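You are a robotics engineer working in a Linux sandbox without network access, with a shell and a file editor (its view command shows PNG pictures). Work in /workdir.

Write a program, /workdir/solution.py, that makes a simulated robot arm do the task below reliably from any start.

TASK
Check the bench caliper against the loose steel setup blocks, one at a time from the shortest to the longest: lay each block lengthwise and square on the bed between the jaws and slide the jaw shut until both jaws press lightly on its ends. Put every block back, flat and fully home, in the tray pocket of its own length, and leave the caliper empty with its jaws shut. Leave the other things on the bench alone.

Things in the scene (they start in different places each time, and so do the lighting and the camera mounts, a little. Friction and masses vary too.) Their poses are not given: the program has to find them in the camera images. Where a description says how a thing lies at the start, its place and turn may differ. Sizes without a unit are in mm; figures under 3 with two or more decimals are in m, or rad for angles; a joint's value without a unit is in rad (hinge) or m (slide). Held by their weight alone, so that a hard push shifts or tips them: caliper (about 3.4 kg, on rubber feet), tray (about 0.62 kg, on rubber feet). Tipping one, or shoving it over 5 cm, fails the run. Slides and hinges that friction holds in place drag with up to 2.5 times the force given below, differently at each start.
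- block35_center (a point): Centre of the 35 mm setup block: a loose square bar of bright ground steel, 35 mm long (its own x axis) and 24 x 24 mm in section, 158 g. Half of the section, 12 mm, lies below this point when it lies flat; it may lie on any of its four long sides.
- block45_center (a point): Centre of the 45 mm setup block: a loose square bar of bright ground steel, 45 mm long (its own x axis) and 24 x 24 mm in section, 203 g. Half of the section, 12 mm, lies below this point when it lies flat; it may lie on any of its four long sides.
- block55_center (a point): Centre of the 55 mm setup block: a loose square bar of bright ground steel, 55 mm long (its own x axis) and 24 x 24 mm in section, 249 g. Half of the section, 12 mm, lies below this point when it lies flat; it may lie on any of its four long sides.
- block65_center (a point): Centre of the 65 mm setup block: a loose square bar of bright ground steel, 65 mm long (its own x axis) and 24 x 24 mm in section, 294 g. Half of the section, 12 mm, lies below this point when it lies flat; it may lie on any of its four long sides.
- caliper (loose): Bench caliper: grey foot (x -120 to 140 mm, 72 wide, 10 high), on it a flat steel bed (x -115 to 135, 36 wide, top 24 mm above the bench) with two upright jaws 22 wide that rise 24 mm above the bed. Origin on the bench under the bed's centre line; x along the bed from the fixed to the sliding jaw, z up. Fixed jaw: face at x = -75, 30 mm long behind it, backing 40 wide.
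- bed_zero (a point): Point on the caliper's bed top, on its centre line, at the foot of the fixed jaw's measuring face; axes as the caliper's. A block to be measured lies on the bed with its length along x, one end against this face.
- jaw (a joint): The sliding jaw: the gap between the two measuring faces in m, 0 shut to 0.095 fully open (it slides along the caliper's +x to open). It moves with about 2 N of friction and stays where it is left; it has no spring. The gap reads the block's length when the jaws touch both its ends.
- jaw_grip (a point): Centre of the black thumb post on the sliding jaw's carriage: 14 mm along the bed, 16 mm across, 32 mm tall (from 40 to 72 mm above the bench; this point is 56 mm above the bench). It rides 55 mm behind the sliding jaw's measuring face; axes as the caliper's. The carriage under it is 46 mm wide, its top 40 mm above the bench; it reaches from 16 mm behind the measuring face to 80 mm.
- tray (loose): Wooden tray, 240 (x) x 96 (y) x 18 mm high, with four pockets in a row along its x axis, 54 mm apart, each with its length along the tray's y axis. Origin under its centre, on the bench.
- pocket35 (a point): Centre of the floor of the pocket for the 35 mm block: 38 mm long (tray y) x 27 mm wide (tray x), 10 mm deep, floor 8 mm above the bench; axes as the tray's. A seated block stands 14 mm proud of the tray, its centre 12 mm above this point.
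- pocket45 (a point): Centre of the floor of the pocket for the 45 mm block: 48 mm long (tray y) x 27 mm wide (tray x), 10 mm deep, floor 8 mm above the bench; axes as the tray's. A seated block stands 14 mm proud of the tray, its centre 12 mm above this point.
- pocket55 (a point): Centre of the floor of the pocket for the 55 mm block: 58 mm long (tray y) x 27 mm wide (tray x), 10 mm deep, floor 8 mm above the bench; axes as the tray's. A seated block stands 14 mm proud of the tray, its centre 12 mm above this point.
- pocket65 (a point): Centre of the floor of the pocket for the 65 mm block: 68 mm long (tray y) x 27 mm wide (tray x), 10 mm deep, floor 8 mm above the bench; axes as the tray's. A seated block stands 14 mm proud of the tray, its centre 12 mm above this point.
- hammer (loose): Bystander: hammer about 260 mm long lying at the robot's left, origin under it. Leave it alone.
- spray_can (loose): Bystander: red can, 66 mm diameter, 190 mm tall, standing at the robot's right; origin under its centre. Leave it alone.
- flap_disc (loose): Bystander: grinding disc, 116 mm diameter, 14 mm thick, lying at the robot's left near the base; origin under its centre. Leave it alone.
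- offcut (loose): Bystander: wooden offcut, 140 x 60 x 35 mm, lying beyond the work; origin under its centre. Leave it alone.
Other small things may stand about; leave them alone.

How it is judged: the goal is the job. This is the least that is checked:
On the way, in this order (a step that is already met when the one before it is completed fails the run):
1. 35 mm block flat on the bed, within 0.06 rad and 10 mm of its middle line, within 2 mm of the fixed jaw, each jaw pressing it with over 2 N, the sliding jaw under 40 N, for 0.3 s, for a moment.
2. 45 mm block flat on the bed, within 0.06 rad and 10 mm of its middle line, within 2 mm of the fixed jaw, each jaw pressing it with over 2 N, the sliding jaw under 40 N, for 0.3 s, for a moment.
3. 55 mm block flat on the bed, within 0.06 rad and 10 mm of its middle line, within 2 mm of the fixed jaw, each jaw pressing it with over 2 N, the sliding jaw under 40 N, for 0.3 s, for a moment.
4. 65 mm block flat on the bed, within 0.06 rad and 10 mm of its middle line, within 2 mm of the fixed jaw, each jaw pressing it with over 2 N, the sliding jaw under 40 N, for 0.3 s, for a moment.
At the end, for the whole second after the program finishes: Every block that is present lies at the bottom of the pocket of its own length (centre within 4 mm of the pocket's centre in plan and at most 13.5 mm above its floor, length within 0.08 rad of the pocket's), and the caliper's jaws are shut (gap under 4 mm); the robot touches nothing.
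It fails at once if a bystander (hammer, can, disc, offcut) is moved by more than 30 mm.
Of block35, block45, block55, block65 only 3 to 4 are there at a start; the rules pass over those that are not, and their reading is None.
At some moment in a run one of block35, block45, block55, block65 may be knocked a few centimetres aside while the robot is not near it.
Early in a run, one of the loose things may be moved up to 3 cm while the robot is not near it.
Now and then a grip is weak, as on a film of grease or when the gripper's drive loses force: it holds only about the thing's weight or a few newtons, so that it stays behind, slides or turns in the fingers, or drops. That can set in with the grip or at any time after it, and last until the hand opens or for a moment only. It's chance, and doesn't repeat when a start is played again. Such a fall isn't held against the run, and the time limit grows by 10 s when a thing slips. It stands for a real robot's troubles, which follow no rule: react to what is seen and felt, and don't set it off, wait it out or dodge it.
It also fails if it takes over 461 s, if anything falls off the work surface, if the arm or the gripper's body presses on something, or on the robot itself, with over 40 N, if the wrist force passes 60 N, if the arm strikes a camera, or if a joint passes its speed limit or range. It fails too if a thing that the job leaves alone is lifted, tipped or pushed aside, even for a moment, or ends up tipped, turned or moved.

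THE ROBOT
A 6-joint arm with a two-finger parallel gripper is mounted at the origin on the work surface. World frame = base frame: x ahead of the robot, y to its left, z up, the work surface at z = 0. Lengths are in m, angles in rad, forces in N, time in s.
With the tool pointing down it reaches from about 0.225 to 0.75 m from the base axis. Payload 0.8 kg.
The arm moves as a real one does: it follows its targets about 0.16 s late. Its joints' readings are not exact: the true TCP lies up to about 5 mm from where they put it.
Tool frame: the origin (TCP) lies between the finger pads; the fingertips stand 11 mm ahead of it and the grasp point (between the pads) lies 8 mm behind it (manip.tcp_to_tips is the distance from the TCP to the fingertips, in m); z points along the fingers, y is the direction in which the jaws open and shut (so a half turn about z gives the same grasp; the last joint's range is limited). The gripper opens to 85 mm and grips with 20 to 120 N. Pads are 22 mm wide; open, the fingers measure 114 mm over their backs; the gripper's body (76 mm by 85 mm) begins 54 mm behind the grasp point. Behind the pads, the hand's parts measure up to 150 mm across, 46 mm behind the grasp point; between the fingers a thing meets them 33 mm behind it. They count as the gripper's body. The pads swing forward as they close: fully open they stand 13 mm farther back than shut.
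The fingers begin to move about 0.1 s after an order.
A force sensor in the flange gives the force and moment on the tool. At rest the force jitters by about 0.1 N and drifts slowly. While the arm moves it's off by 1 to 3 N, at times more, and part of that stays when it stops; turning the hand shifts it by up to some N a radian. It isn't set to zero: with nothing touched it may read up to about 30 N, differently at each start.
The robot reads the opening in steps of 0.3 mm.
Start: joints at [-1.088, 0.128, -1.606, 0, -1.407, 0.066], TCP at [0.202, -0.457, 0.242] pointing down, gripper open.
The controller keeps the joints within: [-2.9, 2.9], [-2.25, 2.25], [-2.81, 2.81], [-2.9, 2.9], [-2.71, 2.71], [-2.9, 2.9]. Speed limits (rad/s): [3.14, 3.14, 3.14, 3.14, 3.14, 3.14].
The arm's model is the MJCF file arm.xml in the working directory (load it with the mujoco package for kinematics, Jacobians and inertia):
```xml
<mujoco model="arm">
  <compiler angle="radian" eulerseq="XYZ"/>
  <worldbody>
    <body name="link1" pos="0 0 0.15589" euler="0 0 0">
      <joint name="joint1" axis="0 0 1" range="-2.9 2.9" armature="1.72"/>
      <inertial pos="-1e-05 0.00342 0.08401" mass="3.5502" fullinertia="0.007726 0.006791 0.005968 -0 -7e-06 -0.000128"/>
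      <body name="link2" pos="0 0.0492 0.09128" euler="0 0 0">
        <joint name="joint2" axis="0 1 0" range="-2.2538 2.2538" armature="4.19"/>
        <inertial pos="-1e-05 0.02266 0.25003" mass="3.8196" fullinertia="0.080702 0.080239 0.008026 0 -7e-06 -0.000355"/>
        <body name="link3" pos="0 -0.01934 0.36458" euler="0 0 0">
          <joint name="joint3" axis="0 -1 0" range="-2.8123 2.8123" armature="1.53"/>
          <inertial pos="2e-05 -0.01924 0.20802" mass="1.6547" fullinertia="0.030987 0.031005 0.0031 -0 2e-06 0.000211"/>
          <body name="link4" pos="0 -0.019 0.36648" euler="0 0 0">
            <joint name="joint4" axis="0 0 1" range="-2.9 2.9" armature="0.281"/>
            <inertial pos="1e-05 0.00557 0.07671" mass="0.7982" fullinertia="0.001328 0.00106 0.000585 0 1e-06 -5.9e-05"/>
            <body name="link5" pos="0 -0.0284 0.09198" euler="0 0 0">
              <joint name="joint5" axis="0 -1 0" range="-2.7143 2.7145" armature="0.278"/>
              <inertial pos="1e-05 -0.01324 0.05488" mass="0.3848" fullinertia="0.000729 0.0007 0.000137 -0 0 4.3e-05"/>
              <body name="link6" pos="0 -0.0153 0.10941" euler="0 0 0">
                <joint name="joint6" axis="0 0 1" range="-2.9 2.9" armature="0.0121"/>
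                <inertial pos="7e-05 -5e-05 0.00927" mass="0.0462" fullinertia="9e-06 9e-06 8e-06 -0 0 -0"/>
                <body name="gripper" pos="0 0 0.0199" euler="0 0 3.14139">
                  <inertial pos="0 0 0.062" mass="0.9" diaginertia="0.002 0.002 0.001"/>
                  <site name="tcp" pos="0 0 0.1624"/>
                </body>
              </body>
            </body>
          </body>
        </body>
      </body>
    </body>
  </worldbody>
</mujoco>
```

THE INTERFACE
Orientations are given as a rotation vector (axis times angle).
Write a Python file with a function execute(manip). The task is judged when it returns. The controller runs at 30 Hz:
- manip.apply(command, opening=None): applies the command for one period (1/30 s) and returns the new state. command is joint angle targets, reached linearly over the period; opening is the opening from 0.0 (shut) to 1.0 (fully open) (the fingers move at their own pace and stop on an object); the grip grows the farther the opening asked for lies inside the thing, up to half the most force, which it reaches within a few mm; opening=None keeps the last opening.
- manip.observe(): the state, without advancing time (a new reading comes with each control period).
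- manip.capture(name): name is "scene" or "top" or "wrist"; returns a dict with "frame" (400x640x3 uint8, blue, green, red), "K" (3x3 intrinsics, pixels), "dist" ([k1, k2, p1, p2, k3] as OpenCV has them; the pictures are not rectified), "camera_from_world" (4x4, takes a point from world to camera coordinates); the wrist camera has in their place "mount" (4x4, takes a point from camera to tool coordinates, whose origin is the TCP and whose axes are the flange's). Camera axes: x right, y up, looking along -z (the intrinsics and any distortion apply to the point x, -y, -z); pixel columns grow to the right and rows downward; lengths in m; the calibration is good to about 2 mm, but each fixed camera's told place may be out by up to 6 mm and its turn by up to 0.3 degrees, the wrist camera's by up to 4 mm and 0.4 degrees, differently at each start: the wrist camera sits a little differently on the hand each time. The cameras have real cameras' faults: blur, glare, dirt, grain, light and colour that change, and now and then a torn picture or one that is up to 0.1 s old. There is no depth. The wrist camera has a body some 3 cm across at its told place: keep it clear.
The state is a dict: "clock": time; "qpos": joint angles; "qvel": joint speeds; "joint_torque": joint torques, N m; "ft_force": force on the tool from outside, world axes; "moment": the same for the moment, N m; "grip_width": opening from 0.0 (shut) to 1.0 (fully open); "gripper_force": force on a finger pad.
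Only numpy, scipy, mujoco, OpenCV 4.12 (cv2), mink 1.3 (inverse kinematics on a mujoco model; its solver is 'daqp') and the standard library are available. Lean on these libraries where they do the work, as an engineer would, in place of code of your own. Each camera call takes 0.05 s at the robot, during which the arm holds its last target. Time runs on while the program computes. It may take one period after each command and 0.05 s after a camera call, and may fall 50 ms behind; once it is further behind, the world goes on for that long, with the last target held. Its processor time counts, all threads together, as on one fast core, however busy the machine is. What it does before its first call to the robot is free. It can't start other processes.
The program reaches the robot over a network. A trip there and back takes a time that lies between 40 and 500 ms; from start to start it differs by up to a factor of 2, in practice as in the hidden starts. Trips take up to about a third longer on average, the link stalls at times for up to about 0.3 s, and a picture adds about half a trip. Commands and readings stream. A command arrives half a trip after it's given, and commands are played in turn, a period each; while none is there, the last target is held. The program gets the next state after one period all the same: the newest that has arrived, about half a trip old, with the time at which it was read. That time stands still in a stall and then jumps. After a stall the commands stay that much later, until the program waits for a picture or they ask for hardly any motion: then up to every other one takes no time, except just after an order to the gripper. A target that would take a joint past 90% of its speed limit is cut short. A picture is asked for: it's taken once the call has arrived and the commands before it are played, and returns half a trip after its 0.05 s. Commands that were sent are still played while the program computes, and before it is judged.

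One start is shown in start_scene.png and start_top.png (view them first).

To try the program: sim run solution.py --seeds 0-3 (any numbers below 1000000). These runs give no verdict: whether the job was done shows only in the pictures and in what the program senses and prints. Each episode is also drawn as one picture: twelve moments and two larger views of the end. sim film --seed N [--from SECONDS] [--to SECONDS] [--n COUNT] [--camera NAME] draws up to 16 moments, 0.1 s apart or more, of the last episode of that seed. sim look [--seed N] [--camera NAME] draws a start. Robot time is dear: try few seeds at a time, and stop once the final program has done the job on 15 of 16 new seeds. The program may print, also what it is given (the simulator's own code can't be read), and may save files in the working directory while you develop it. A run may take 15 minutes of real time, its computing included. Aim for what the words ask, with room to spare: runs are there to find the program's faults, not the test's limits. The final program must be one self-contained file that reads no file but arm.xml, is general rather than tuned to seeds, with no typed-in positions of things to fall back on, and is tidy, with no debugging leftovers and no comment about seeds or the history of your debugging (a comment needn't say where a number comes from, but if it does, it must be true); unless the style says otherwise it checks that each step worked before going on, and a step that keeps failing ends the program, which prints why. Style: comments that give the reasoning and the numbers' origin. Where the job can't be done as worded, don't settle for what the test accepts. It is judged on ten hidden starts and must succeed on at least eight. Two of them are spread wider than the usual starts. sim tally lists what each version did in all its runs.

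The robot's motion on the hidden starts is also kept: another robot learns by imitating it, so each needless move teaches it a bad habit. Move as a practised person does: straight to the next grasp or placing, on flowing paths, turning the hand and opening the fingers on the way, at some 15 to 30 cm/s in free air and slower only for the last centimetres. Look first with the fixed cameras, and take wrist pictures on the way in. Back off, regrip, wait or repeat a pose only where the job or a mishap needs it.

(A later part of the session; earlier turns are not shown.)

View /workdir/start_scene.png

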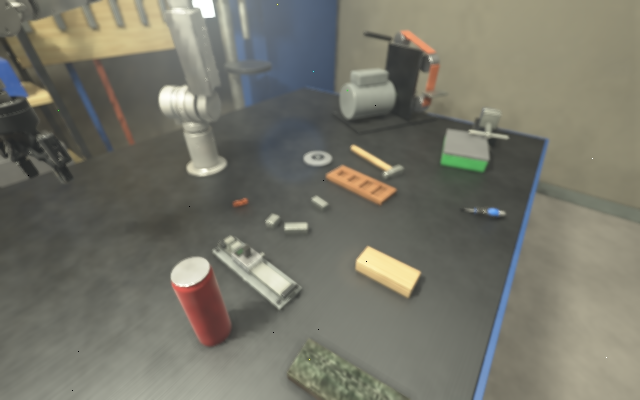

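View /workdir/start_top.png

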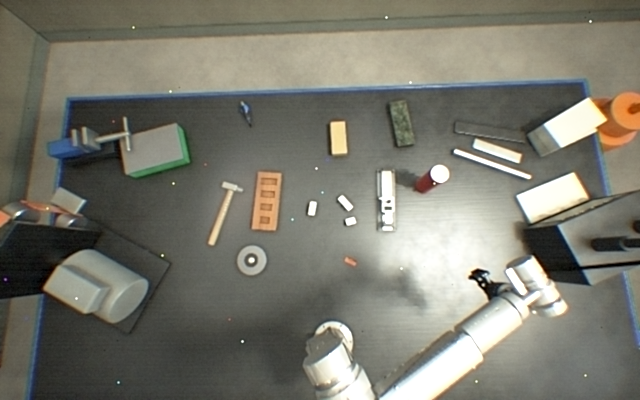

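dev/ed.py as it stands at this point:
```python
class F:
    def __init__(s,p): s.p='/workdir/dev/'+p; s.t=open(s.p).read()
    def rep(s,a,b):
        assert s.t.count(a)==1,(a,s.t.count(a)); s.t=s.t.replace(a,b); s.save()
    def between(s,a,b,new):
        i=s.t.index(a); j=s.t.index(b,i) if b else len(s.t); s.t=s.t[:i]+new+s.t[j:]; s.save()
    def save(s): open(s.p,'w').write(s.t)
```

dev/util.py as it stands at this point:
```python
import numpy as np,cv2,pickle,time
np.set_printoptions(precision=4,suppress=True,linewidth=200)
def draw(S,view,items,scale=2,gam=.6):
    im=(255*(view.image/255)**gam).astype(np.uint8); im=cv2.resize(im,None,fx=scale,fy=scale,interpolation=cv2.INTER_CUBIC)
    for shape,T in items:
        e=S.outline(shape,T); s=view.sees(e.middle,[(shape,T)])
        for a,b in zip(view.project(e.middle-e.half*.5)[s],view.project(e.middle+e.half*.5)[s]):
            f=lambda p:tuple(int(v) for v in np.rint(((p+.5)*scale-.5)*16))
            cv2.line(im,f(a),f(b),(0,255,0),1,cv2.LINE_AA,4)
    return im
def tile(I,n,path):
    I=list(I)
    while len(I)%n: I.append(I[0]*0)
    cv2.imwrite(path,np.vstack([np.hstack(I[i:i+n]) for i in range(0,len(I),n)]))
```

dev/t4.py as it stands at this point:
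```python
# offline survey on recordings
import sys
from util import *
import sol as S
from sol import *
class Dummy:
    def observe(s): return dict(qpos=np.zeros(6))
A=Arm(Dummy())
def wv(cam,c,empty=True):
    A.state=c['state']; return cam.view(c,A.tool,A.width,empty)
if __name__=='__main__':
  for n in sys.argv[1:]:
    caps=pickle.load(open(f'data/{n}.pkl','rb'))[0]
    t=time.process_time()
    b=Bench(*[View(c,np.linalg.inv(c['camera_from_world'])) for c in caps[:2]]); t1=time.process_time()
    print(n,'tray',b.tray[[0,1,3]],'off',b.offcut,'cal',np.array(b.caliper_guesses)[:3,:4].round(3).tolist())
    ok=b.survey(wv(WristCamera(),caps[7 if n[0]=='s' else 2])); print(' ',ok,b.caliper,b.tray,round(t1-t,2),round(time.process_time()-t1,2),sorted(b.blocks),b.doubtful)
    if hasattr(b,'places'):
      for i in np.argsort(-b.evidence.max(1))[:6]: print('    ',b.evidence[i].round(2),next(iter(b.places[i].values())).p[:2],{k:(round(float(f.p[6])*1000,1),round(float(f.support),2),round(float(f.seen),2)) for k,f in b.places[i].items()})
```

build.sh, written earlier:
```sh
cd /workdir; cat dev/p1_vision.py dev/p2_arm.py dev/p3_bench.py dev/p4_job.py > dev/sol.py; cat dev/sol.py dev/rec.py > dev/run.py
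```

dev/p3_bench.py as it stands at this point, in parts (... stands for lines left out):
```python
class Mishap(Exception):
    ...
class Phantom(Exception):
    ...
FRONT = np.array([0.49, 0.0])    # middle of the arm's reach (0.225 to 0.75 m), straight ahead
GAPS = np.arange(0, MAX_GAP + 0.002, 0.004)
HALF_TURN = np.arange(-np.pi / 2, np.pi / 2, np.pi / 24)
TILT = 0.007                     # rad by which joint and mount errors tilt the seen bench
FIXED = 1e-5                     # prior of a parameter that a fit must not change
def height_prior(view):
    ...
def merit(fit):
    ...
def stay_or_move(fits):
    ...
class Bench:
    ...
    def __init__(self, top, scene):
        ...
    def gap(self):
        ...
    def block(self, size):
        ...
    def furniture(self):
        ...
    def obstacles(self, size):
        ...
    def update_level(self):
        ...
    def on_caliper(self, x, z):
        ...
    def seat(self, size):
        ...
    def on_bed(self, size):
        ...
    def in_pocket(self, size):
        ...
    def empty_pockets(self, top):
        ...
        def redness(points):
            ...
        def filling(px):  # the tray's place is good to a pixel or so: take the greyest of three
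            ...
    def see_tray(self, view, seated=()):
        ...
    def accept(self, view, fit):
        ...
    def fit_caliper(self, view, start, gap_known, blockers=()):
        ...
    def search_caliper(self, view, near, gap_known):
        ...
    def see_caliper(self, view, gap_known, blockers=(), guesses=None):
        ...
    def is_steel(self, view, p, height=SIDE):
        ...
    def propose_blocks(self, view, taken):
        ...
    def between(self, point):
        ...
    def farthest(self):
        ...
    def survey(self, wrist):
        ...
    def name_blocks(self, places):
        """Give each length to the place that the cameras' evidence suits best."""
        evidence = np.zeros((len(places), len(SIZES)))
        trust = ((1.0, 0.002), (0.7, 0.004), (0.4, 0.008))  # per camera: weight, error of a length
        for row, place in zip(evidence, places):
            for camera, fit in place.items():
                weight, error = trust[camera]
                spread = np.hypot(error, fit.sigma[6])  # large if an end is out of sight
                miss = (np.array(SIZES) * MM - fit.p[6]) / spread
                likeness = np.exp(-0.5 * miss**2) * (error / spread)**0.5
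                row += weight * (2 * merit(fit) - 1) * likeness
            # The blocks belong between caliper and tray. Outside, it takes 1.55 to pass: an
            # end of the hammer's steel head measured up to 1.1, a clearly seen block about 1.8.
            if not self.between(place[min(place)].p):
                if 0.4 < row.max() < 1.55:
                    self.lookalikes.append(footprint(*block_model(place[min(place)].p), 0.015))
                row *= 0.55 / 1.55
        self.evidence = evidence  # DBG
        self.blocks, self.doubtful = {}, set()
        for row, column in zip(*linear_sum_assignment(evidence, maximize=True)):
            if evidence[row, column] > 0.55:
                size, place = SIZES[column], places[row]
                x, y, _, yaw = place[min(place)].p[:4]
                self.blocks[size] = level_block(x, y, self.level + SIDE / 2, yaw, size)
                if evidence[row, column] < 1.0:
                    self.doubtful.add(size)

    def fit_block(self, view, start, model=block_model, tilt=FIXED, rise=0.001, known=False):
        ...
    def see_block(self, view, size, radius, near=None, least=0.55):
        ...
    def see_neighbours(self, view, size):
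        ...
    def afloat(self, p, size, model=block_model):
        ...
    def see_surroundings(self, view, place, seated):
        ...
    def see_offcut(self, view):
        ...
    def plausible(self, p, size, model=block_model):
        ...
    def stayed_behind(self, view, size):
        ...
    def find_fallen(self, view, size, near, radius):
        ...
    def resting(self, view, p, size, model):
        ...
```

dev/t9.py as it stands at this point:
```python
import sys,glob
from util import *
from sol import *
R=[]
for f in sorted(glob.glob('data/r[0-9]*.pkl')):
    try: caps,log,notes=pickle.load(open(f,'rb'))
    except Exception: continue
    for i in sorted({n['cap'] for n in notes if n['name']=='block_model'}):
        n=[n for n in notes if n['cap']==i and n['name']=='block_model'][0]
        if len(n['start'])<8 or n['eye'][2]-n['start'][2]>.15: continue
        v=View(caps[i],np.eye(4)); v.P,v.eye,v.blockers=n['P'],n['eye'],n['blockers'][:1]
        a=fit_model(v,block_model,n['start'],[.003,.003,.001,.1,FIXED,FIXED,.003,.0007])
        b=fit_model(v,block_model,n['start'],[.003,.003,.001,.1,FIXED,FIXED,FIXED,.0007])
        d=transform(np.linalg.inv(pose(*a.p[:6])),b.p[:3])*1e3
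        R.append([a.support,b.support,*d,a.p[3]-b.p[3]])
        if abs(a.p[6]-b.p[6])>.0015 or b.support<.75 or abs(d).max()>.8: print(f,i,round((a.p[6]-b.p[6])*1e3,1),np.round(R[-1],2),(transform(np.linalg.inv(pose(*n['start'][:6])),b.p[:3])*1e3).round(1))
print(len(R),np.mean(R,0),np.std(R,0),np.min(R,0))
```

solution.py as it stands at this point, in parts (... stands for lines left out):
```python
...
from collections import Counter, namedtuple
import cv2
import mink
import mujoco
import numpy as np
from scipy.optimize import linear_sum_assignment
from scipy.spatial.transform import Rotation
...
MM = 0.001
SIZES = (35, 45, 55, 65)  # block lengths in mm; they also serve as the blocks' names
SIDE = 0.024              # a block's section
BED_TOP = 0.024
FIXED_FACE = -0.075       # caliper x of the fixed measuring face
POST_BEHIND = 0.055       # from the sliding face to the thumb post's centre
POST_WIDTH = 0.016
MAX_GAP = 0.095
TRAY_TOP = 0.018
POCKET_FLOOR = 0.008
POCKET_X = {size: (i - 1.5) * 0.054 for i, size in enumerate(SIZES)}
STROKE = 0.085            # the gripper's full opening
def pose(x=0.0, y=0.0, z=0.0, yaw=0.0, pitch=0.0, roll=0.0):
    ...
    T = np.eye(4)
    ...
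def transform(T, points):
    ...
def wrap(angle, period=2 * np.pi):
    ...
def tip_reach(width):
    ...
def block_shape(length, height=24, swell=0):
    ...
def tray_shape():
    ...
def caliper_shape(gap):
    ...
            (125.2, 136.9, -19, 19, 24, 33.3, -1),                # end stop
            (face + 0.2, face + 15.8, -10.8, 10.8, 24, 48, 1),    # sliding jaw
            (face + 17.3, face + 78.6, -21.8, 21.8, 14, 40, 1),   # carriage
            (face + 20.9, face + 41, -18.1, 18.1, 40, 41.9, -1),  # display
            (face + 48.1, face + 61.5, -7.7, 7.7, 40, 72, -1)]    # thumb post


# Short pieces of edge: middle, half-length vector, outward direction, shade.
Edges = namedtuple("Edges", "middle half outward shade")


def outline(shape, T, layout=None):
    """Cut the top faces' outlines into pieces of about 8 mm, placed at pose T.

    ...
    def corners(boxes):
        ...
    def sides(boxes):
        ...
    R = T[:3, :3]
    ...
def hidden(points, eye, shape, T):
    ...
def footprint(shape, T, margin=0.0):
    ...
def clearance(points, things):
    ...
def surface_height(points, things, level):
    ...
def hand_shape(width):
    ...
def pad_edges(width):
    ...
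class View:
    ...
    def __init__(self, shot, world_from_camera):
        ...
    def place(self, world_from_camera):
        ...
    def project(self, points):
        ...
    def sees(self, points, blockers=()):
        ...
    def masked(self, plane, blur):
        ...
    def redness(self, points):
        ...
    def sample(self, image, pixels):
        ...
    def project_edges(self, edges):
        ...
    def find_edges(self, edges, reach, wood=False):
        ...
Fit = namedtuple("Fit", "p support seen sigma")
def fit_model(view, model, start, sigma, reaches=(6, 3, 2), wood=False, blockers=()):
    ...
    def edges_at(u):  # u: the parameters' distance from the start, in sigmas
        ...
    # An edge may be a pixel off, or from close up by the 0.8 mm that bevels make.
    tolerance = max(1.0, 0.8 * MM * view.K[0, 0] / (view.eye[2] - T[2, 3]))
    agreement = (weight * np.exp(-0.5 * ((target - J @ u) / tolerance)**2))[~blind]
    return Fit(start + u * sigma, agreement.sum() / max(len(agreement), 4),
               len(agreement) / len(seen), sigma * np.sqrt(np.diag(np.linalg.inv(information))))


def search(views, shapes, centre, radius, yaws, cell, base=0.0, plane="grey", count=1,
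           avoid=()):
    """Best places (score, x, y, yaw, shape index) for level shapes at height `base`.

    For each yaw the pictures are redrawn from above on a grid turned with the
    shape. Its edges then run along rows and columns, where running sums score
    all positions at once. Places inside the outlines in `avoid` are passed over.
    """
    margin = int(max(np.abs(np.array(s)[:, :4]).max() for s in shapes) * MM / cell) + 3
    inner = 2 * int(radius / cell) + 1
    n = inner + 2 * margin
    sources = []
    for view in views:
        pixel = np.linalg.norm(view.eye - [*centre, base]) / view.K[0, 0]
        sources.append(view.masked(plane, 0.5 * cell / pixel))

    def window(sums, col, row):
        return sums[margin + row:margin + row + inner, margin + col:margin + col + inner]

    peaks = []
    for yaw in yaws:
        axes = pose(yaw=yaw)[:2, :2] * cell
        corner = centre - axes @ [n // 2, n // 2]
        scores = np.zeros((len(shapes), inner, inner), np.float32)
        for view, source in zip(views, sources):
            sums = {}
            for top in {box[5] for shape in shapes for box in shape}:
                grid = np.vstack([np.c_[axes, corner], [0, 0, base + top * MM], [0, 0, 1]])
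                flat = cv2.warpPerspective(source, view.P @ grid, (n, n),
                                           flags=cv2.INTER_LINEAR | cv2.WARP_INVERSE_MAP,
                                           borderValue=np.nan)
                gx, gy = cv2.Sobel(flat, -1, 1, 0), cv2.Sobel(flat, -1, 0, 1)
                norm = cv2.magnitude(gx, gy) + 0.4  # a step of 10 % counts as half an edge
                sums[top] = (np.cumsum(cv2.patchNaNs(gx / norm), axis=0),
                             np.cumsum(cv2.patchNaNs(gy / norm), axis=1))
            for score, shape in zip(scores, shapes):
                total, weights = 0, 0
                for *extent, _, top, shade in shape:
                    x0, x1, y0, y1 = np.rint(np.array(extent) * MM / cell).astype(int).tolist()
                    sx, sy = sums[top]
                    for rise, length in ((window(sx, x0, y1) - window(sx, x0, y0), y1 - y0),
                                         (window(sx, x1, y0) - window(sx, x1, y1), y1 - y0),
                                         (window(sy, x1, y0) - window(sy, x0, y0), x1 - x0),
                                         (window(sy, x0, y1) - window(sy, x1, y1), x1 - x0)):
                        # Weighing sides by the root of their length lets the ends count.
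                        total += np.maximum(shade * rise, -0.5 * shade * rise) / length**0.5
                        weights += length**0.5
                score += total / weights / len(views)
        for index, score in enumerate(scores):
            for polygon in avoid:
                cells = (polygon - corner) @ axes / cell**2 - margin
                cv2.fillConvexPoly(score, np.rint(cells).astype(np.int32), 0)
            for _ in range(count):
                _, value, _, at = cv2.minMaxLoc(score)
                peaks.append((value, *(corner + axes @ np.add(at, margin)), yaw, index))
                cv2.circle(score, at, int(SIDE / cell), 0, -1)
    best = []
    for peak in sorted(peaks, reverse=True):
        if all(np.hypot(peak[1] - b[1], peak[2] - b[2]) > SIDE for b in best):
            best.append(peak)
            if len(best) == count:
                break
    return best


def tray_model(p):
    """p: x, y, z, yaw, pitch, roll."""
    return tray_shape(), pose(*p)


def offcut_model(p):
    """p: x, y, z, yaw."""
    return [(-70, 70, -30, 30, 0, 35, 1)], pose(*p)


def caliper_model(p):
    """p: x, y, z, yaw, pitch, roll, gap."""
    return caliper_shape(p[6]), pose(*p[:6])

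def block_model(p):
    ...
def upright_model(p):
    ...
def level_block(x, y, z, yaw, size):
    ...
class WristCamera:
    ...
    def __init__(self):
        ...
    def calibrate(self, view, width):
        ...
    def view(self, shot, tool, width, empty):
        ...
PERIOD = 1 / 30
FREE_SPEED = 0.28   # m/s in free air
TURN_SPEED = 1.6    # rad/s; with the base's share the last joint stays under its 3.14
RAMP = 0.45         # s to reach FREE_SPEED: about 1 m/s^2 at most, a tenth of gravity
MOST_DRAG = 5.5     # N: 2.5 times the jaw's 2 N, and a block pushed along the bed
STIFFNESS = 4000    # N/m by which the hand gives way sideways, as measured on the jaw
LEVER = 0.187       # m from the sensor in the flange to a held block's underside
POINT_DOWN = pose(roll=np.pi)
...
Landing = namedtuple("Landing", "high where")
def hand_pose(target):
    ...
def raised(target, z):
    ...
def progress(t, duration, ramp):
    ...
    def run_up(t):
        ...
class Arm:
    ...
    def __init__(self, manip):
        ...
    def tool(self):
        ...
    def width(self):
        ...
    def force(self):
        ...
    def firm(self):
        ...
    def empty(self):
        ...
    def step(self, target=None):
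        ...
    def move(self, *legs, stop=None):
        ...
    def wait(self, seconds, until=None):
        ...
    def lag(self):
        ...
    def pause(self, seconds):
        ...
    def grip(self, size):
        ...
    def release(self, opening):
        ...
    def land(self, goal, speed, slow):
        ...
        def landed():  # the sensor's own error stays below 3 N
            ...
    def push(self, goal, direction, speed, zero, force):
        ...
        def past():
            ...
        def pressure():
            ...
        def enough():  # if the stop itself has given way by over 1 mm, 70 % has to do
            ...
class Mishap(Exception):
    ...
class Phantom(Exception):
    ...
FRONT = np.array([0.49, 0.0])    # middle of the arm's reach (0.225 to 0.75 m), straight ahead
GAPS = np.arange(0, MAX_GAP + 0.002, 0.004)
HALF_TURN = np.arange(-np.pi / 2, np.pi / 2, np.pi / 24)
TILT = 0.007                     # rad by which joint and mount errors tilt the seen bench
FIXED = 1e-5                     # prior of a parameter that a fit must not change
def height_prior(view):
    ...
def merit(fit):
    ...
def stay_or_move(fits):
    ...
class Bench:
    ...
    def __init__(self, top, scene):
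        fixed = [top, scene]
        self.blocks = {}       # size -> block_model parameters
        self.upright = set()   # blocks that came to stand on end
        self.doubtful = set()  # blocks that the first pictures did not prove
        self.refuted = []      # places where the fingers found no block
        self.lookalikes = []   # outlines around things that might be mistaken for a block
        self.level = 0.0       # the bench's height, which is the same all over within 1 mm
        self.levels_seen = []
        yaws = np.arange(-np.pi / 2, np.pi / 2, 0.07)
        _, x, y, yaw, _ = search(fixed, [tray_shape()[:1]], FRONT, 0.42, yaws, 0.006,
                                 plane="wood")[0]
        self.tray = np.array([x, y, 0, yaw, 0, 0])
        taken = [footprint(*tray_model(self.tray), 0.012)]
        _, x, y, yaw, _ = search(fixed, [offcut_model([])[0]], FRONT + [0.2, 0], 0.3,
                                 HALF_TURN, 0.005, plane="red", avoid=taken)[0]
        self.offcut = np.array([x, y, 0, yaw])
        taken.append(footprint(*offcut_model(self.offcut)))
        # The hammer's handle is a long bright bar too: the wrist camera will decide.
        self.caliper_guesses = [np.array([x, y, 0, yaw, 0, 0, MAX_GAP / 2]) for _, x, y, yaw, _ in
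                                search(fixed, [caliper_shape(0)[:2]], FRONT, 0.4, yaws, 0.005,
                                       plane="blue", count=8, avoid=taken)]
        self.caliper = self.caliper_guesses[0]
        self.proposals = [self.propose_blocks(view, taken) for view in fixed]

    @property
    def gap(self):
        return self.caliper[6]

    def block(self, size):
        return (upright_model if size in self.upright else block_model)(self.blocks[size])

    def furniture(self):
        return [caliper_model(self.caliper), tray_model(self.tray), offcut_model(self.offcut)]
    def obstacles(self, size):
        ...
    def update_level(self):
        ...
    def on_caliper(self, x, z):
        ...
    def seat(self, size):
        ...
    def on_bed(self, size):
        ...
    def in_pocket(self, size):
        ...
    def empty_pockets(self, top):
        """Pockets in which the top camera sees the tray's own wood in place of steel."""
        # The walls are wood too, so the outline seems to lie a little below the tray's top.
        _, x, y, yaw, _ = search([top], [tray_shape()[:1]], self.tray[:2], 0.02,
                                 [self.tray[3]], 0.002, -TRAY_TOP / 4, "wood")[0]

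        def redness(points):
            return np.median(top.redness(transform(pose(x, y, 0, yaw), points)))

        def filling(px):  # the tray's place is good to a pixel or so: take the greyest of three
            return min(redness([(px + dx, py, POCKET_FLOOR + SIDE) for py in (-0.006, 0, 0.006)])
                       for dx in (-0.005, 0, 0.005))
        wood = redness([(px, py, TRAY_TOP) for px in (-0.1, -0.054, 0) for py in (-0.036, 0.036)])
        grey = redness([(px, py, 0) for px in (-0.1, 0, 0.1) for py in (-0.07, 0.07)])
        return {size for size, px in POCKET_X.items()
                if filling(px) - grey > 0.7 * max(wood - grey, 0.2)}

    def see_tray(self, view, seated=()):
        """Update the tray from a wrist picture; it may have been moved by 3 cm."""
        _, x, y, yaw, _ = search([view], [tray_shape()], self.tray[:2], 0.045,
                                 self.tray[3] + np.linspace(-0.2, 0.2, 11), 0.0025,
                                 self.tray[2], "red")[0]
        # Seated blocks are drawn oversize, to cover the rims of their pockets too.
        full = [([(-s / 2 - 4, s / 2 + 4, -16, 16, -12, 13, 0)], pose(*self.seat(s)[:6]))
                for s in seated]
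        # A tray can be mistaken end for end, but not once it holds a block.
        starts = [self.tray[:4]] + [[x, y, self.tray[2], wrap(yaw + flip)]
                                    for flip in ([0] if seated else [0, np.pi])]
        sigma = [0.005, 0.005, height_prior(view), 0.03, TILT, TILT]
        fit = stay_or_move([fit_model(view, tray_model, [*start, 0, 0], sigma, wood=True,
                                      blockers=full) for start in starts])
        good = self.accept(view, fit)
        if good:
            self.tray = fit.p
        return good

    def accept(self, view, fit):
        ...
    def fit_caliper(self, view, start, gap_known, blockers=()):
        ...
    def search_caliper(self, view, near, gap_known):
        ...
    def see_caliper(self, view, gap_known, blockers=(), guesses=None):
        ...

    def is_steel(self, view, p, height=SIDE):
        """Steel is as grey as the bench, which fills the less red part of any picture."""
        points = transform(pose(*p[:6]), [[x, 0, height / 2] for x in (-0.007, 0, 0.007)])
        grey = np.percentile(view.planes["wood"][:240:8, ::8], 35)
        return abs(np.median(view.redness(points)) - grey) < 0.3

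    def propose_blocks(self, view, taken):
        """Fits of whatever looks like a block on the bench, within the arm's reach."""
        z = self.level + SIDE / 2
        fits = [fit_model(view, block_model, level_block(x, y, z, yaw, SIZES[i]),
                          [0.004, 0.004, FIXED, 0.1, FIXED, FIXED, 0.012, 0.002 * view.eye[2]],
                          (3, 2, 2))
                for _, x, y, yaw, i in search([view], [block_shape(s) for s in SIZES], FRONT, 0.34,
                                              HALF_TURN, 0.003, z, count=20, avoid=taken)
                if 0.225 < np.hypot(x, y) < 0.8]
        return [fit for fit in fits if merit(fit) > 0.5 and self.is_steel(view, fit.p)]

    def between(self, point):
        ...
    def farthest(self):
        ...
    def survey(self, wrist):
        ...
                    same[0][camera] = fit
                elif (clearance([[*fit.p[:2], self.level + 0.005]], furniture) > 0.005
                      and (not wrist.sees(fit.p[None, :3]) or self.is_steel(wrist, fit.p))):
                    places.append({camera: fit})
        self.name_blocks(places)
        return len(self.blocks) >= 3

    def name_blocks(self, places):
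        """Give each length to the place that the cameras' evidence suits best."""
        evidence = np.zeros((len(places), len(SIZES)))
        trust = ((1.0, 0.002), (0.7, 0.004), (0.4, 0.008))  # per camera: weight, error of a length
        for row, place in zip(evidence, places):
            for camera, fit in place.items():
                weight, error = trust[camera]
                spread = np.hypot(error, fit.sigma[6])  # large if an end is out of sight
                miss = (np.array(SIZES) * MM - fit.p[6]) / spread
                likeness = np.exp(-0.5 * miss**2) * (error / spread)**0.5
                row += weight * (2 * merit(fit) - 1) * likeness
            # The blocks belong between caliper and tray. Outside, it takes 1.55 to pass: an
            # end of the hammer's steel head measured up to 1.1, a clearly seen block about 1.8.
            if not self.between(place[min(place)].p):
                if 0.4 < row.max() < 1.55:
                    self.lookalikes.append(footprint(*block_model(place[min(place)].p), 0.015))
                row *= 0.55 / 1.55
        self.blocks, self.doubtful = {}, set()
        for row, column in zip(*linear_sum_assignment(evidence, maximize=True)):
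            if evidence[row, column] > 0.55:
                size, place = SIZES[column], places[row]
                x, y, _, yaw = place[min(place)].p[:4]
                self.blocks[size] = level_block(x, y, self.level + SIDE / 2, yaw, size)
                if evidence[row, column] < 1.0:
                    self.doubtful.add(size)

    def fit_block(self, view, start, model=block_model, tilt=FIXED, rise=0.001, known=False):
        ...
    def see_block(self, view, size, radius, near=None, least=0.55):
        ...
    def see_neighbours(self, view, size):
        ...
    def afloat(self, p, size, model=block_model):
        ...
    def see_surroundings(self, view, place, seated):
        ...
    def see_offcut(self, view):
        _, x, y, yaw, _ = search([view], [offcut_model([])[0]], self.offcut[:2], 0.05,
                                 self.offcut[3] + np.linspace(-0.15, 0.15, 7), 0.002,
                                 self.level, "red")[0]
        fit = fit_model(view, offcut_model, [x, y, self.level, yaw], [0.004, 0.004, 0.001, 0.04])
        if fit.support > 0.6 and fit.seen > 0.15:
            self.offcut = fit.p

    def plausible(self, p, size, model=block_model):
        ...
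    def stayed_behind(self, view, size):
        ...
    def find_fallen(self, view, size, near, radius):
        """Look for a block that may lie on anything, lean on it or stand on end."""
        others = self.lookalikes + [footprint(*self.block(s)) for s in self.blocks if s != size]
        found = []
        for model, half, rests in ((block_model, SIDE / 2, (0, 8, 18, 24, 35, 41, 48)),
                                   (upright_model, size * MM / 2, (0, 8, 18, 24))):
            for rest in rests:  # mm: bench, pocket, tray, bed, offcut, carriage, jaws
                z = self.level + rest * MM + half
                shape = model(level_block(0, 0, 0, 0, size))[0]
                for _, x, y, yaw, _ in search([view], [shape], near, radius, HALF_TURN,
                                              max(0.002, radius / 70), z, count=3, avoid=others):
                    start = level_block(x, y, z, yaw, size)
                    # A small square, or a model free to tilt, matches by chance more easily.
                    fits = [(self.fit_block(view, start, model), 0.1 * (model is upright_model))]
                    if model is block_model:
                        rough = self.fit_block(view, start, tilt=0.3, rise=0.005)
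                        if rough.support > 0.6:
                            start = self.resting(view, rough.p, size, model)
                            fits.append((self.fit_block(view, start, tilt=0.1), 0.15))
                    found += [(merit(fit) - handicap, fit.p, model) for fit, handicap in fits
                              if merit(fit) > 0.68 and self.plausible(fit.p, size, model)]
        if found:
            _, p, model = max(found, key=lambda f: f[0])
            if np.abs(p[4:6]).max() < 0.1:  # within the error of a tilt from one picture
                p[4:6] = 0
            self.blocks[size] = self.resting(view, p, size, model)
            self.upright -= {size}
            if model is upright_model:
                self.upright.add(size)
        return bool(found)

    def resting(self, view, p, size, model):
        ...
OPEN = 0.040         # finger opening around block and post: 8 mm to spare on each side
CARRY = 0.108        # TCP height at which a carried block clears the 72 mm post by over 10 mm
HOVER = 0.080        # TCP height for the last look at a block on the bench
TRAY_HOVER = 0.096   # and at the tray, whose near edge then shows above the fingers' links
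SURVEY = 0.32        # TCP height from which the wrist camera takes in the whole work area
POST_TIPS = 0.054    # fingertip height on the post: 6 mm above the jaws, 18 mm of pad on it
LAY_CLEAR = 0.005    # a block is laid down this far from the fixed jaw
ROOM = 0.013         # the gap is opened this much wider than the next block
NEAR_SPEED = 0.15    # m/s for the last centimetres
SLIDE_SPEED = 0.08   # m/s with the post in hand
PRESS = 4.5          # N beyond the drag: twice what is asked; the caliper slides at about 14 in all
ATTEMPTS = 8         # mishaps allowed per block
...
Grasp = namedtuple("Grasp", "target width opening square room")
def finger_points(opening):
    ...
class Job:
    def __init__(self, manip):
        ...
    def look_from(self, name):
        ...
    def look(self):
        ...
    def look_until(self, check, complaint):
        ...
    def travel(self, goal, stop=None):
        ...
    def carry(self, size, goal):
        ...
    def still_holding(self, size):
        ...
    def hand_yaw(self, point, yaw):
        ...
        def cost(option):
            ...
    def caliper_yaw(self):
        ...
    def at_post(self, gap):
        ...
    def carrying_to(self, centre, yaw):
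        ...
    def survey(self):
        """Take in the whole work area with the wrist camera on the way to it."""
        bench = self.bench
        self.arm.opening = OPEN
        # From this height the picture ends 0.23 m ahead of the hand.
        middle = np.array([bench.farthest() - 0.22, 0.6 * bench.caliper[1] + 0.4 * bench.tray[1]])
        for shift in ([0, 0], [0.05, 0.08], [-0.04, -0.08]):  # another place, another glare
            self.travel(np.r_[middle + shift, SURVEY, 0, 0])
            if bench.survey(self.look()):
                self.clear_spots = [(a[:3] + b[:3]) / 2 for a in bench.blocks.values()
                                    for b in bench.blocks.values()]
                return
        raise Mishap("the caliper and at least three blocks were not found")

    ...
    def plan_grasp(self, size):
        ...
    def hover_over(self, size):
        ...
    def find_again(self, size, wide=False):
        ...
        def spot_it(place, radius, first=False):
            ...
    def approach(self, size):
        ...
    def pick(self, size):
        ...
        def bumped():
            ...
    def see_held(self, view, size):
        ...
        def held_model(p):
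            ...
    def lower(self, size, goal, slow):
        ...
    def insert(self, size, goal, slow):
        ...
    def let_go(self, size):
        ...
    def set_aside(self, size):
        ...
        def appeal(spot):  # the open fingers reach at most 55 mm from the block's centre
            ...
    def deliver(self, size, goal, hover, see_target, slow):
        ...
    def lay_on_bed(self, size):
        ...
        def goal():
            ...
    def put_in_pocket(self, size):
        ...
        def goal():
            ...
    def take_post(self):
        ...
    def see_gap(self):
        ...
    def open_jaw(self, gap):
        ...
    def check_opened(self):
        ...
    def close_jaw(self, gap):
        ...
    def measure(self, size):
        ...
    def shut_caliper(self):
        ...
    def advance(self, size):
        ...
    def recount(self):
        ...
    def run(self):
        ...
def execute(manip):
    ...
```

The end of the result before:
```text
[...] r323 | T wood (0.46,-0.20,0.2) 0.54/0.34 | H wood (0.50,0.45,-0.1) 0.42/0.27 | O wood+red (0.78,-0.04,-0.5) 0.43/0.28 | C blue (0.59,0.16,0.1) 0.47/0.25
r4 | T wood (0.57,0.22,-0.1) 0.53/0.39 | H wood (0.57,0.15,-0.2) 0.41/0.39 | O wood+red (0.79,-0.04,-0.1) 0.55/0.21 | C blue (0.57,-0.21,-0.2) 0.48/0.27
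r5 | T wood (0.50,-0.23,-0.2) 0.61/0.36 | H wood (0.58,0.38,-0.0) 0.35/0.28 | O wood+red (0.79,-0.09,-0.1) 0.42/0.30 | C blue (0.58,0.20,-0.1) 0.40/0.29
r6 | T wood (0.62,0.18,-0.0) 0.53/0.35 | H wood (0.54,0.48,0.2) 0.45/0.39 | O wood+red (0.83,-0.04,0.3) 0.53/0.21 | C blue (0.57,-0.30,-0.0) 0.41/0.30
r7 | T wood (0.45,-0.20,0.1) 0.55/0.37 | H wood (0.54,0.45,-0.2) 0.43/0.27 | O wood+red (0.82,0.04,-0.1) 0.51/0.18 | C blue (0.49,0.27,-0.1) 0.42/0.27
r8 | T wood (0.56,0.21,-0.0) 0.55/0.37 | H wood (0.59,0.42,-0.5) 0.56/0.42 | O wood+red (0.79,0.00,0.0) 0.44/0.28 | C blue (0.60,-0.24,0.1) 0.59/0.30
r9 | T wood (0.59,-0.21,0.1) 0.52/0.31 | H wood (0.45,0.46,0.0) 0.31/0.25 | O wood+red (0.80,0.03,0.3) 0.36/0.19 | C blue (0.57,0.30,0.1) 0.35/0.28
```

```bash
cd /workdir/dev && cp p3_bench.py p3_old.txt && python - <<'P'
from ed import F
f=F('p1_vision.py')
f.rep('''def search(views, shapes, centre, radius, yaws, cell, base=0.0, plane="grey", count=1,
           avoid=()):''','''def search(views, shapes, centre, radius, yaws, cell, base=0.0, planes=("grey",), count=1,
           apart=SIDE, avoid=()):''')
f.rep('''        sources.append(view.masked(plane, 0.5 * cell / pixel))
''','''        sources += [(view, view.masked(plane, 0.5 * cell / pixel)) for plane in planes]
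''')
f.rep('for view, source in zip(views, sources):','for view, source in sources:')
f.rep('total / weights / len(views)','total / weights / len(sources)')
f.rep('int(SIDE / cell), 0, -1)','int(apart / cell), 0, -1)')
f.rep('peak[2] - b[2]) > SIDE for','peak[2] - b[2]) > apart for')
f.rep('''def offcut_model(p):
    """p: x, y, z, yaw."""
    return [(-70, 70, -30, 30, 0, 35, 1)], pose(*p)
''','''def offcut_model(p):
    """p: x, y, z, yaw."""
    return OFFCUT, pose(*p)
''')
f.rep('''# Short pieces of edge:''','''OFFCUT = [(-70, 70, -30, 30, 0, 35, 1)]
HANDLE = [(-116, 116, -15, 15, 0, 15, 1)]  # the hammer's, up to its widest (from wrist pictures)

# Short pieces of edge:''')
f=F('p3_bench.py')
f.rep('''        self.lookalikes = []   # outlines around things that might be mistaken for a block
''','')
f.t=f.t[:f.t.index('        yaws = np.arange(-np.pi / 2, np.pi / 2, 0.07)')]+'''        yaws = np.arange(-np.pi / 2, np.pi / 2, 0.07)
        taken = []  # each thing found, and 3 cm around it, is left out of the next searches

        def find_wooden(shape, centre, radius, planes):
            _, x, y, yaw, _ = search(fixed, [shape], centre, radius, yaws, 0.006, planes=planes,
                                     avoid=taken)[0]
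            taken.append(footprint(shape, pose(x, y, 0, yaw), 0.03))
            return np.array([x, y, 0, yaw])

        self.tray = np.r_[find_wooden(tray_shape()[:1], FRONT, 0.42, ["wood"]), 0, 0]
        # The task puts the hammer at the left and the offcut beyond the work. Glare
        # bleaches their pale wood, so their brightness has a say too.
        handle = find_wooden(HANDLE, FRONT + [0, 0.4], 0.24, ["wood", "red"])
        self.offcut = find_wooden(OFFCUT, FRONT + [0.3, 0], 0.24, ["wood", "red"])
        # Either half of the hammer's steel head would pass for a block. It reaches 3 cm
        # beyond the handle, may be moved by 3 cm, and these cameras err by 1 cm.
        self.hammer_zone = footprint(HANDLE, pose(*handle), 0.07)
        # The caliper is grey like the bench, so the wrist camera has the last word.
        self.caliper_guesses = [np.array([x, y, 0, yaw, 0, 0, MAX_GAP / 2]) for _, x, y, yaw, _ in
                                search(fixed, [caliper_shape(0)[:2]], FRONT, 0.4, yaws, 0.005,
                                       planes=["blue"], count=6, apart=0.05, avoid=taken)]
        self.caliper = self.caliper_guesses[0]
        self.proposals = [self.propose_blocks(view, self.furniture()[1:]) for view in fixed]

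'''+f.t[f.t.index('    @property\n    def gap'):]; f.save()
f.rep('-TRAY_TOP / 4, "wood")','-TRAY_TOP / 4, ["wood"])')
f.rep('self.tray[2], "red")','self.tray[2], ["red"])')
f.rep('self.level, "red")','self.level, ["red"])')
f.rep('search([view], [offcut_model([])[0]], self','search([view], [OFFCUT], self')
f.rep('''        others = self.lookalikes + [footprint(*self.block(s)) for s in self.blocks if s != size]
''','''        others = [self.hammer_zone] + [footprint(*self.block(s)) for s in self.blocks if s != size]
''')
a=f.t.index('    def propose_blocks'); b=f.t.index('    def name_blocks')
f.t=f.t[:a]+'''    def propose_blocks(self, view, furniture):
        """Fits of whatever looks like a block on the bench, within the arm's reach."""
        z = self.level + SIDE / 2
        taken = [self.hammer_zone] + [footprint(*thing, 0.005) for thing in furniture]

        def refine(start):
            sigma = [0.004, 0.004, FIXED, 0.1, FIXED, FIXED, 0.012, 0.002 * view.eye[2]]
            return fit_model(view, block_model, start, sigma, (3, 2, 2))

        fits = []
        for _, x, y, yaw, i in search([view], [block_shape(s) for s in SIZES], FRONT, 0.34,
                                      HALF_TURN, 0.003, z, count=20, avoid=taken):
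            fit = refine(level_block(x, y, z, yaw, SIZES[i]))
            if 0.7 < merit(fit) < 0.93:  # one end may have been missed: try the next length
                longer = [level_block(*transform(pose(*fit.p[:4]), [shift, 0, 0]), fit.p[3],
                                      fit.p[6] / MM + 10) for shift in (-0.005, 0.005)]
                fit = stay_or_move([fit] + [refine(start) for start in longer])
            if 0.225 < np.hypot(x, y) < 0.8 and merit(fit) > 0.5 and self.is_steel(view, fit.p):
                fits.append(fit)
        whole = []  # a part of a block matches fairly well too, but less well than all of it
        for fit in sorted(fits, key=lambda fit: -fit.support * fit.seen):
            if clearance([fit.p[:3]], [block_model(other.p) for other in whole]) > 0.005:
                whole.append(fit)
        return whole

    def farthest(self):
        """x of the farthest thing that the overview has to show."""
        blocks = [fit.p for fit in self.proposals[0] if fit.support > 0.85
                  and clearance([fit.p[:3]], self.furniture()) > 0.01]
        return max([self.caliper[0] + 0.07] + [p[0] + 0.04 for p in blocks])

    def survey(self, wrist):
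        """Settle the caliper and name the blocks, given a wrist picture from high up."""
        guesses = [guess + [0, 0, 0, flip, 0, 0, 0] for flip in (0, np.pi)
                   for guess in self.caliper_guesses]
        if not self.see_caliper(wrist, False, guesses=guesses):
            return False
        self.see_tray(wrist)

        def same(a, b):
            """The cameras disagree by up to 2 cm; a block may also have been moved by 3 cm."""
            twins = abs(a.p[6] - b.p[6]) < 0.004 and min(merit(a), merit(b)) > 0.85
            return np.hypot(*(a.p - b.p)[:2]) < (0.055 if twins else 0.022)

        # Glare blinds each camera in another place, so all three get a say.
        furniture = self.furniture()
        places = []  # per place on the bench: {camera: fit}, the best camera first
        for camera, fits in enumerate([self.propose_blocks(wrist, furniture), *self.proposals]):
            for fit in fits:
                known = [place for place in places if camera not in place
                         and any(same(fit, other) for other in place.values())]
                if known:
                    known[0][camera] = fit
                elif (clearance([[*fit.p[:2], self.level + 0.005]], furniture) > 0.005
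                      and (not wrist.sees(fit.p[None, :3]) or self.is_steel(wrist, fit.p))):
                    places.append({camera: fit})
        self.places = places  # DBG
        self.name_blocks(places)
        return len(self.blocks) >= 3

'''+f.t[b:]; f.save()
a=f.t.index('            # The blocks belong between'); b=f.t.index('        self.evidence = evidence')
f.t=f.t[:a]+f.t[b:]; f.save()
f=F('p4_job.py')
f.rep('''        # From this height the picture ends 0.23 m ahead of the hand.
        middle = np.array([bench.farthest() - 0.22, 0.6 * bench.caliper[1] + 0.4 * bench.tray[1]])
''','''        # From this height the picture ends 0.23 m ahead of the hand and 0.45 m to each side:
        # kept near the middle, it shows the caliper even if the first guess is wrong.
        sideways = np.clip(0.6 * bench.caliper[1] + 0.4 * bench.tray[1], -0.1, 0.1)
        middle = np.array([bench.farthest() - 0.22, sideways])
''')
P
cd ..; sh dev/build.sh; awk 'length>100' solution.py; python -m pyflakes solution.py; sed -n '/def name_blocks/,/def fit_block/p' dev/sol.py
cat > dev/t14.py <<'P'
import sys,glob
from util import *
import sol as S
from sol import *
from t4 import wv
from multiprocessing import Pool
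def one(f):
    caps=pickle.load(open(f,'rb'))[0]; t=time.process_time(); fx=[View(c,np.linalg.inv(c['camera_from_world'])) for c in caps[:2]]
    b=Bench(*fx); g=b.caliper.copy(); far=b.farthest(); t1=time.process_time()
    ok=b.survey(wv(WristCamera(),caps[7 if 'sv_' in f else 2])); t2=time.process_time()
    s=f"{f[5:-4]:6} {ok} {t1-t:.1f} {t2-t1:.1f} guess off {np.hypot(*(g-b.caliper)[:2]):.3f} far {far:.2f} ham {b.hammer_zone.mean(0).round(2)} off {b.offcut[:2].round(2)} {sorted(b.blocks)} {b.doubtful or ''}"
    if ok:
        o=np.argsort(-b.evidence.max(1)); n=len(b.blocks); s+=f" true {b.evidence.max(1)[o[:n]].round(2)} false {b.evidence.max(1)[o[n:n+1]].round(2)} maxx {max(p[0] for p in b.blocks.values()):.2f}"
    im=draw(S,fx[0],b.furniture()+[b.block(k) for k in b.blocks],1.5,1); cv2.polylines(im,[(fx[0].project(np.c_[b.hammer_zone,np.zeros(4)])*1.5).astype(np.int32)],True,(0,0,255))
    im=im[135:435,240:720].copy(); cv2.putText(im,f[5:-4],(3,20),0,.7,(0,255,255),2)
    return s,im
if __name__=='__main__':
    fs=[f'data/r{a}.pkl' for a in sys.argv[1:]] or sorted(glob.glob('data/r[0-9]*.pkl'))+['data/sv_10.pkl']
    R=Pool(4).map(one,fs)
    for s,_ in R: print(s)
    tile([r[1] for r in R],4,'m.png')
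P
python dev/t14.py
```

```text
    def name_blocks(self, places):
        """Give each length to the place that the cameras' evidence suits best."""
        evidence = np.zeros((len(places), len(SIZES)))
        trust = ((1.0, 0.002), (0.7, 0.004), (0.4, 0.008))  # per camera: weight, error of a length
        for row, place in zip(evidence, places):
            for camera, fit in place.items():
                weight, error = trust[camera]
                spread = np.hypot(error, fit.sigma[6])  # large if an end is out of sight
                miss = (np.array(SIZES) * MM - fit.p[6]) / spread
                likeness = np.exp(-0.5 * miss**2) * (error / spread)**0.5
                row += weight * (2 * merit(fit) - 1) * likeness
        self.evidence = evidence  # DBG
        self.blocks, self.doubtful = {}, set()
        for row, column in zip(*linear_sum_assignment(evidence, maximize=True)):
            if evidence[row, column] > 0.55:
                size, place = SIZES[column], places[row]
                x, y, _, yaw = place[min(place)].p[:4]
                self.blocks[size] = level_block(x, y, self.level + SIDE / 2, yaw, size)
                if evidence[row, column] < 1.0:
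                    self.doubtful.add(size)

    def fit_block(self, view, start, model=block_model, tilt=FIXED, rise=0.001, known=False):
r0     True 1.1 0.5 guess off 0.011 far 0.71 ham [0.54 0.45] off [ 0.79 -0.02] [35, 45, 55, 65]  true [1.61 1.57 1.55 1.32] false [0.09] maxx 0.68
r1     True 1.3 0.4 guess off 0.016 far 0.70 ham [0.57 0.42] off [ 0.77 -0.01] [35, 45, 65]  true [1.75 1.69 1.52] false [0.13] maxx 0.62
r100   True 1.2 0.5 guess off 0.012 far 0.69 ham [0.57 0.47] off [ 0.79 -0.01] [35, 45, 55, 65]  true [1.88 1.8  1.74 1.66] false [0.02] maxx 0.66
r101   True 1.3 0.5 guess off 0.006 far 0.68 ham [0.53 0.47] off [ 0.82 -0.02] [35, 55, 65]  true [1.8  1.77 1.74] false [0.26] maxx 0.65
r109   True 1.5 0.4 guess off 0.015 far 0.73 ham [0.51 0.4 ] off [ 0.82 -0.08] [35, 45, 55, 65]  true [1.92 1.87 1.82 1.75] false [0.06] maxx 0.70
r11    True 1.2 0.5 guess off 0.011 far 0.61 ham [0.47 0.45] off [ 0.76 -0.02] [35, 45, 55, 65]  true [1.82 1.78 1.61 1.27] false [0.2] maxx 0.58
r12    True 1.1 0.5 guess off 0.009 far 0.74 ham [0.57 0.46] off [0.73 0.11] [35, 45, 55, 65]  true [1.88 1.86 1.85 1.67] false [0.21] maxx 0.71
r2     True 1.2 0.4 guess off 0.015 far 0.72 ham [0.51 0.41] off [ 0.8  -0.03] [35, 45, 65]  true [1.89 1.88 1.87] false [0.1] maxx 0.68
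r20    True 1.2 0.4 guess off 0.012 far 0.73 ham [0.48 0.41] off [0.78 0.08] [35, 45, 65]  true [1.96 1.85 1.82] false [0.28] maxx 0.70
r21    True 1.2 0.5 guess off 0.013 far 0.63 ham [0.52 0.44] off [0.8  0.02] [35, 55, 65]  true [1.86 1.8  1.79] false [0.23] maxx 0.60
r3     True 1.1 0.4 guess off 0.007 far 0.70 ham [0.53 0.42] off [ 0.82 -0.01] [35, 45, 55, 65]  true [1.95 1.94 1.86 1.77] false [0.29] maxx 0.67
r300   True 1.2 0.4 guess off 0.014 far 0.70 ham [0.57 0.45] off [ 0.82 -0.09] [35, 45, 55, 65]  true [1.87 1.86 1.85 1.81] false [0.31] maxx 0.70
r301   True 1.6 0.6 guess off 0.013 far 0.71 ham [0.53 0.43] off [ 0.8  -0.04] [35, 45, 55, 65]  true [1.94 1.93 1.86 1.86] false [0.26] maxx 0.68
r302   True 1.2 0.4 guess off 0.009 far 0.74 ham [0.48 0.45] off [ 0.82 -0.04] [35, 45, 55, 65]  true [1.9  1.89 1.88 1.73] false [0.18] maxx 0.70
r303   True 1.3 0.5 guess off 0.005 far 0.74 ham [0.51 0.43] off [0.84 0.02] [35, 45, 55, 65]  true [1.91 1.86 1.83 1.72] false [0.49] maxx 0.70
r304   True 1.2 0.4 guess off 0.015 far 0.65 ham [0.59 0.45] off [ 0.78 -0.04] [35, 45, 55]  true [1.92 1.92 1.7 ] false [0.29] maxx 0.62
r305   True 1.2 0.4 guess off 0.016 far 0.74 ham [0.54 0.47] off [ 0.81 -0.05] [35, 45, 55, 65]  true [1.86 1.85 1.82 1.79] false [0.21] maxx 0.71
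r306   True 1.4 0.5 guess off 0.017 far 0.70 ham [0.5  0.46] off [ 0.75 -0.08] [35, 55, 65]  true [1.83 1.77 1.65] false [0.21] maxx 0.67
r307   True 1.2 0.4 guess off 0.014 far 0.76 ham [0.57 0.45] off [ 0.84 -0.03] [35, 45, 55]  true [1.83 1.81 1.8 ] false [0.23] maxx 0.72
r308   True 1.2 0.5 guess off 0.013 far 0.74 ham [0.48 0.42] off [ 0.84 -0.06] [35, 45, 55, 65] {65} true [1.92 1.91 1.85 0.63] false [0.24] maxx 0.71
r309   True 1.4 0.5 guess off 0.004 far 0.72 ham [0.49 0.41] off [ 0.81 -0.03] [35, 45, 55, 65]  true [1.94 1.87 1.83 1.67] false [0.34] maxx 0.68
r310   True 1.2 0.5 guess off 0.010 far 0.71 ham [0.52 0.48] off [ 0.82 -0.  ] [35, 45, 65]  true [1.83 1.82 1.74] false [0.11] maxx 0.66
r311   True 1.4 0.6 guess off 0.009 far 0.76 ham [0.58 0.46] off [ 0.84 -0.05] [35, 45, 55, 65]  true [1.88 1.82 1.69 1.68] false [0.12] maxx 0.72
r312   True 1.4 0.4 guess off 0.025 far 0.71 ham [0.48 0.41] off [ 0.82 -0.  ] [35, 45, 55]  true [1.97 1.9  1.81] false [0.57] maxx 0.69
r313   True 1.2 0.4 guess off 0.011 far 0.71 ham [0.47 0.49] off [ 0.84 -0.07] [35, 45, 65]  true [1.88 1.79 1.76] false [0.3] maxx 0.67
r314   True 1.2 0.4 guess off 0.021 far 0.72 ham [0.47 0.38] off [ 0.84 -0.08] [35, 45, 55]  true [1.79 1.54 1.47] false [0.21] maxx 0.70
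r315   False 1.2 0.6 guess off 0.000 far 0.70 ham [0.46 0.46] off [ 0.78 -0.04] [] 
r316   True 1.2 0.4 guess off 0.017 far 0.69 ham [0.57 0.46] off [ 0.79 -0.01] [35, 45, 55, 65]  true [1.89 1.86 1.81 1.76] false [0.28] maxx 0.66
r317   True 1.1 0.4 guess off 0.025 far 0.69 ham [0.47 0.43] off [ 0.77 -0.09] [35, 45, 55, 65]  true [1.9  1.57 1.56 1.52] false [0.5] maxx 0.65
r318   True 1.1 0.4 guess off 0.018 far 0.74 ham [0.48 0.44] off [ 0.77 -0.03] [35, 45, 55, 65]  true [1.91 1.88 1.85 1.8 ] false [0.47] maxx 0.69
r319   True 1.2 0.4 guess off 0.012 far 0.67 ham [0.52 0.45] off [ 0.78 -0.03] [35, 45, 55, 65]  true [1.95 1.89 1.82 1.8 ] false [0.25] maxx 0.65
r320   True 1.1 0.4 guess off 0.008 far 0.62 ham [0.51 0.45] off [0.79 0.01] [35, 45, 55, 65]  true [1.78 1.75 1.7  1.53] false [0.26] maxx 0.59
r321   True 1.1 0.4 guess off 0.017 far 0.72 ham [0.53 0.41] off [ 0.84 -0.1 ] [35, 45, 55, 65]  true [1.92 1.77 1.7  1.68] false [0.23] maxx 0.69
r322   True 1.2 0.4 guess off 0.010 far 0.72 ham [0.51 0.45] off [ 0.8 -0. ] [35, 45, 65]  true [1.85 1.78 1.64] false [0.42] maxx 0.69
r323   True 1.2 0.4 guess off 0.012 far 0.71 ham [0.5  0.46] off [ 0.78 -0.04] [35, 45, 65]  true [1.93 1.89 1.7 ] false [0.24] maxx 0.67
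r4     True 1.1 0.4 guess off 0.020 far 0.72 ham [0.52 0.43] off [ 0.79 -0.03] [35, 45, 55, 65]  true [1.91 1.9  1.86 1.81] false [0.42] maxx 0.69
r5     True 1.0 0.4 guess off 0.009 far 0.71 ham [0.56 0.41] off [ 0.79 -0.09] [35, 45, 55, 65]  true [1.77 1.71 1.59 1.58] false [0.15] maxx 0.68
r6     True 1.1 0.4 guess off 0.012 far 0.71 ham [0.54 0.47] off [ 0.83 -0.04] [35, 45, 55, 65]  true [1.96 1.94 1.84 1.75] false [0.41] maxx 0.68
r7     True 1.2 0.4 guess off 0.017 far 0.68 ham [0.53 0.44] off [0.82 0.03] [35, 45, 55, 65]  true [1.92 1.81 1.81 1.8 ] false [0.19] maxx 0.66
r8     True 1.2 0.4 guess off 0.009 far 0.72 ham [0.58 0.42] off [0.8 0. ] [35, 45, 65]  true [1.94 1.73 1.7 ] false [0.08] maxx 0.69
r9     True 1.2 0.4 guess off 0.005 far 0.76 ham [0.45 0.48] off [0.8  0.03] [35, 45, 55, 65]  true [1.53 1.52 1.47 1.46] false [0.47] maxx 0.72
sv_10  True 1.1 1.0 guess off 0.020 far 0.71 ham [0.53 0.46] off [ 0.82 -0.08] [35, 45, 65] {35} true [1.57 1.56 0.84] false [0.14] maxx 0.67
```

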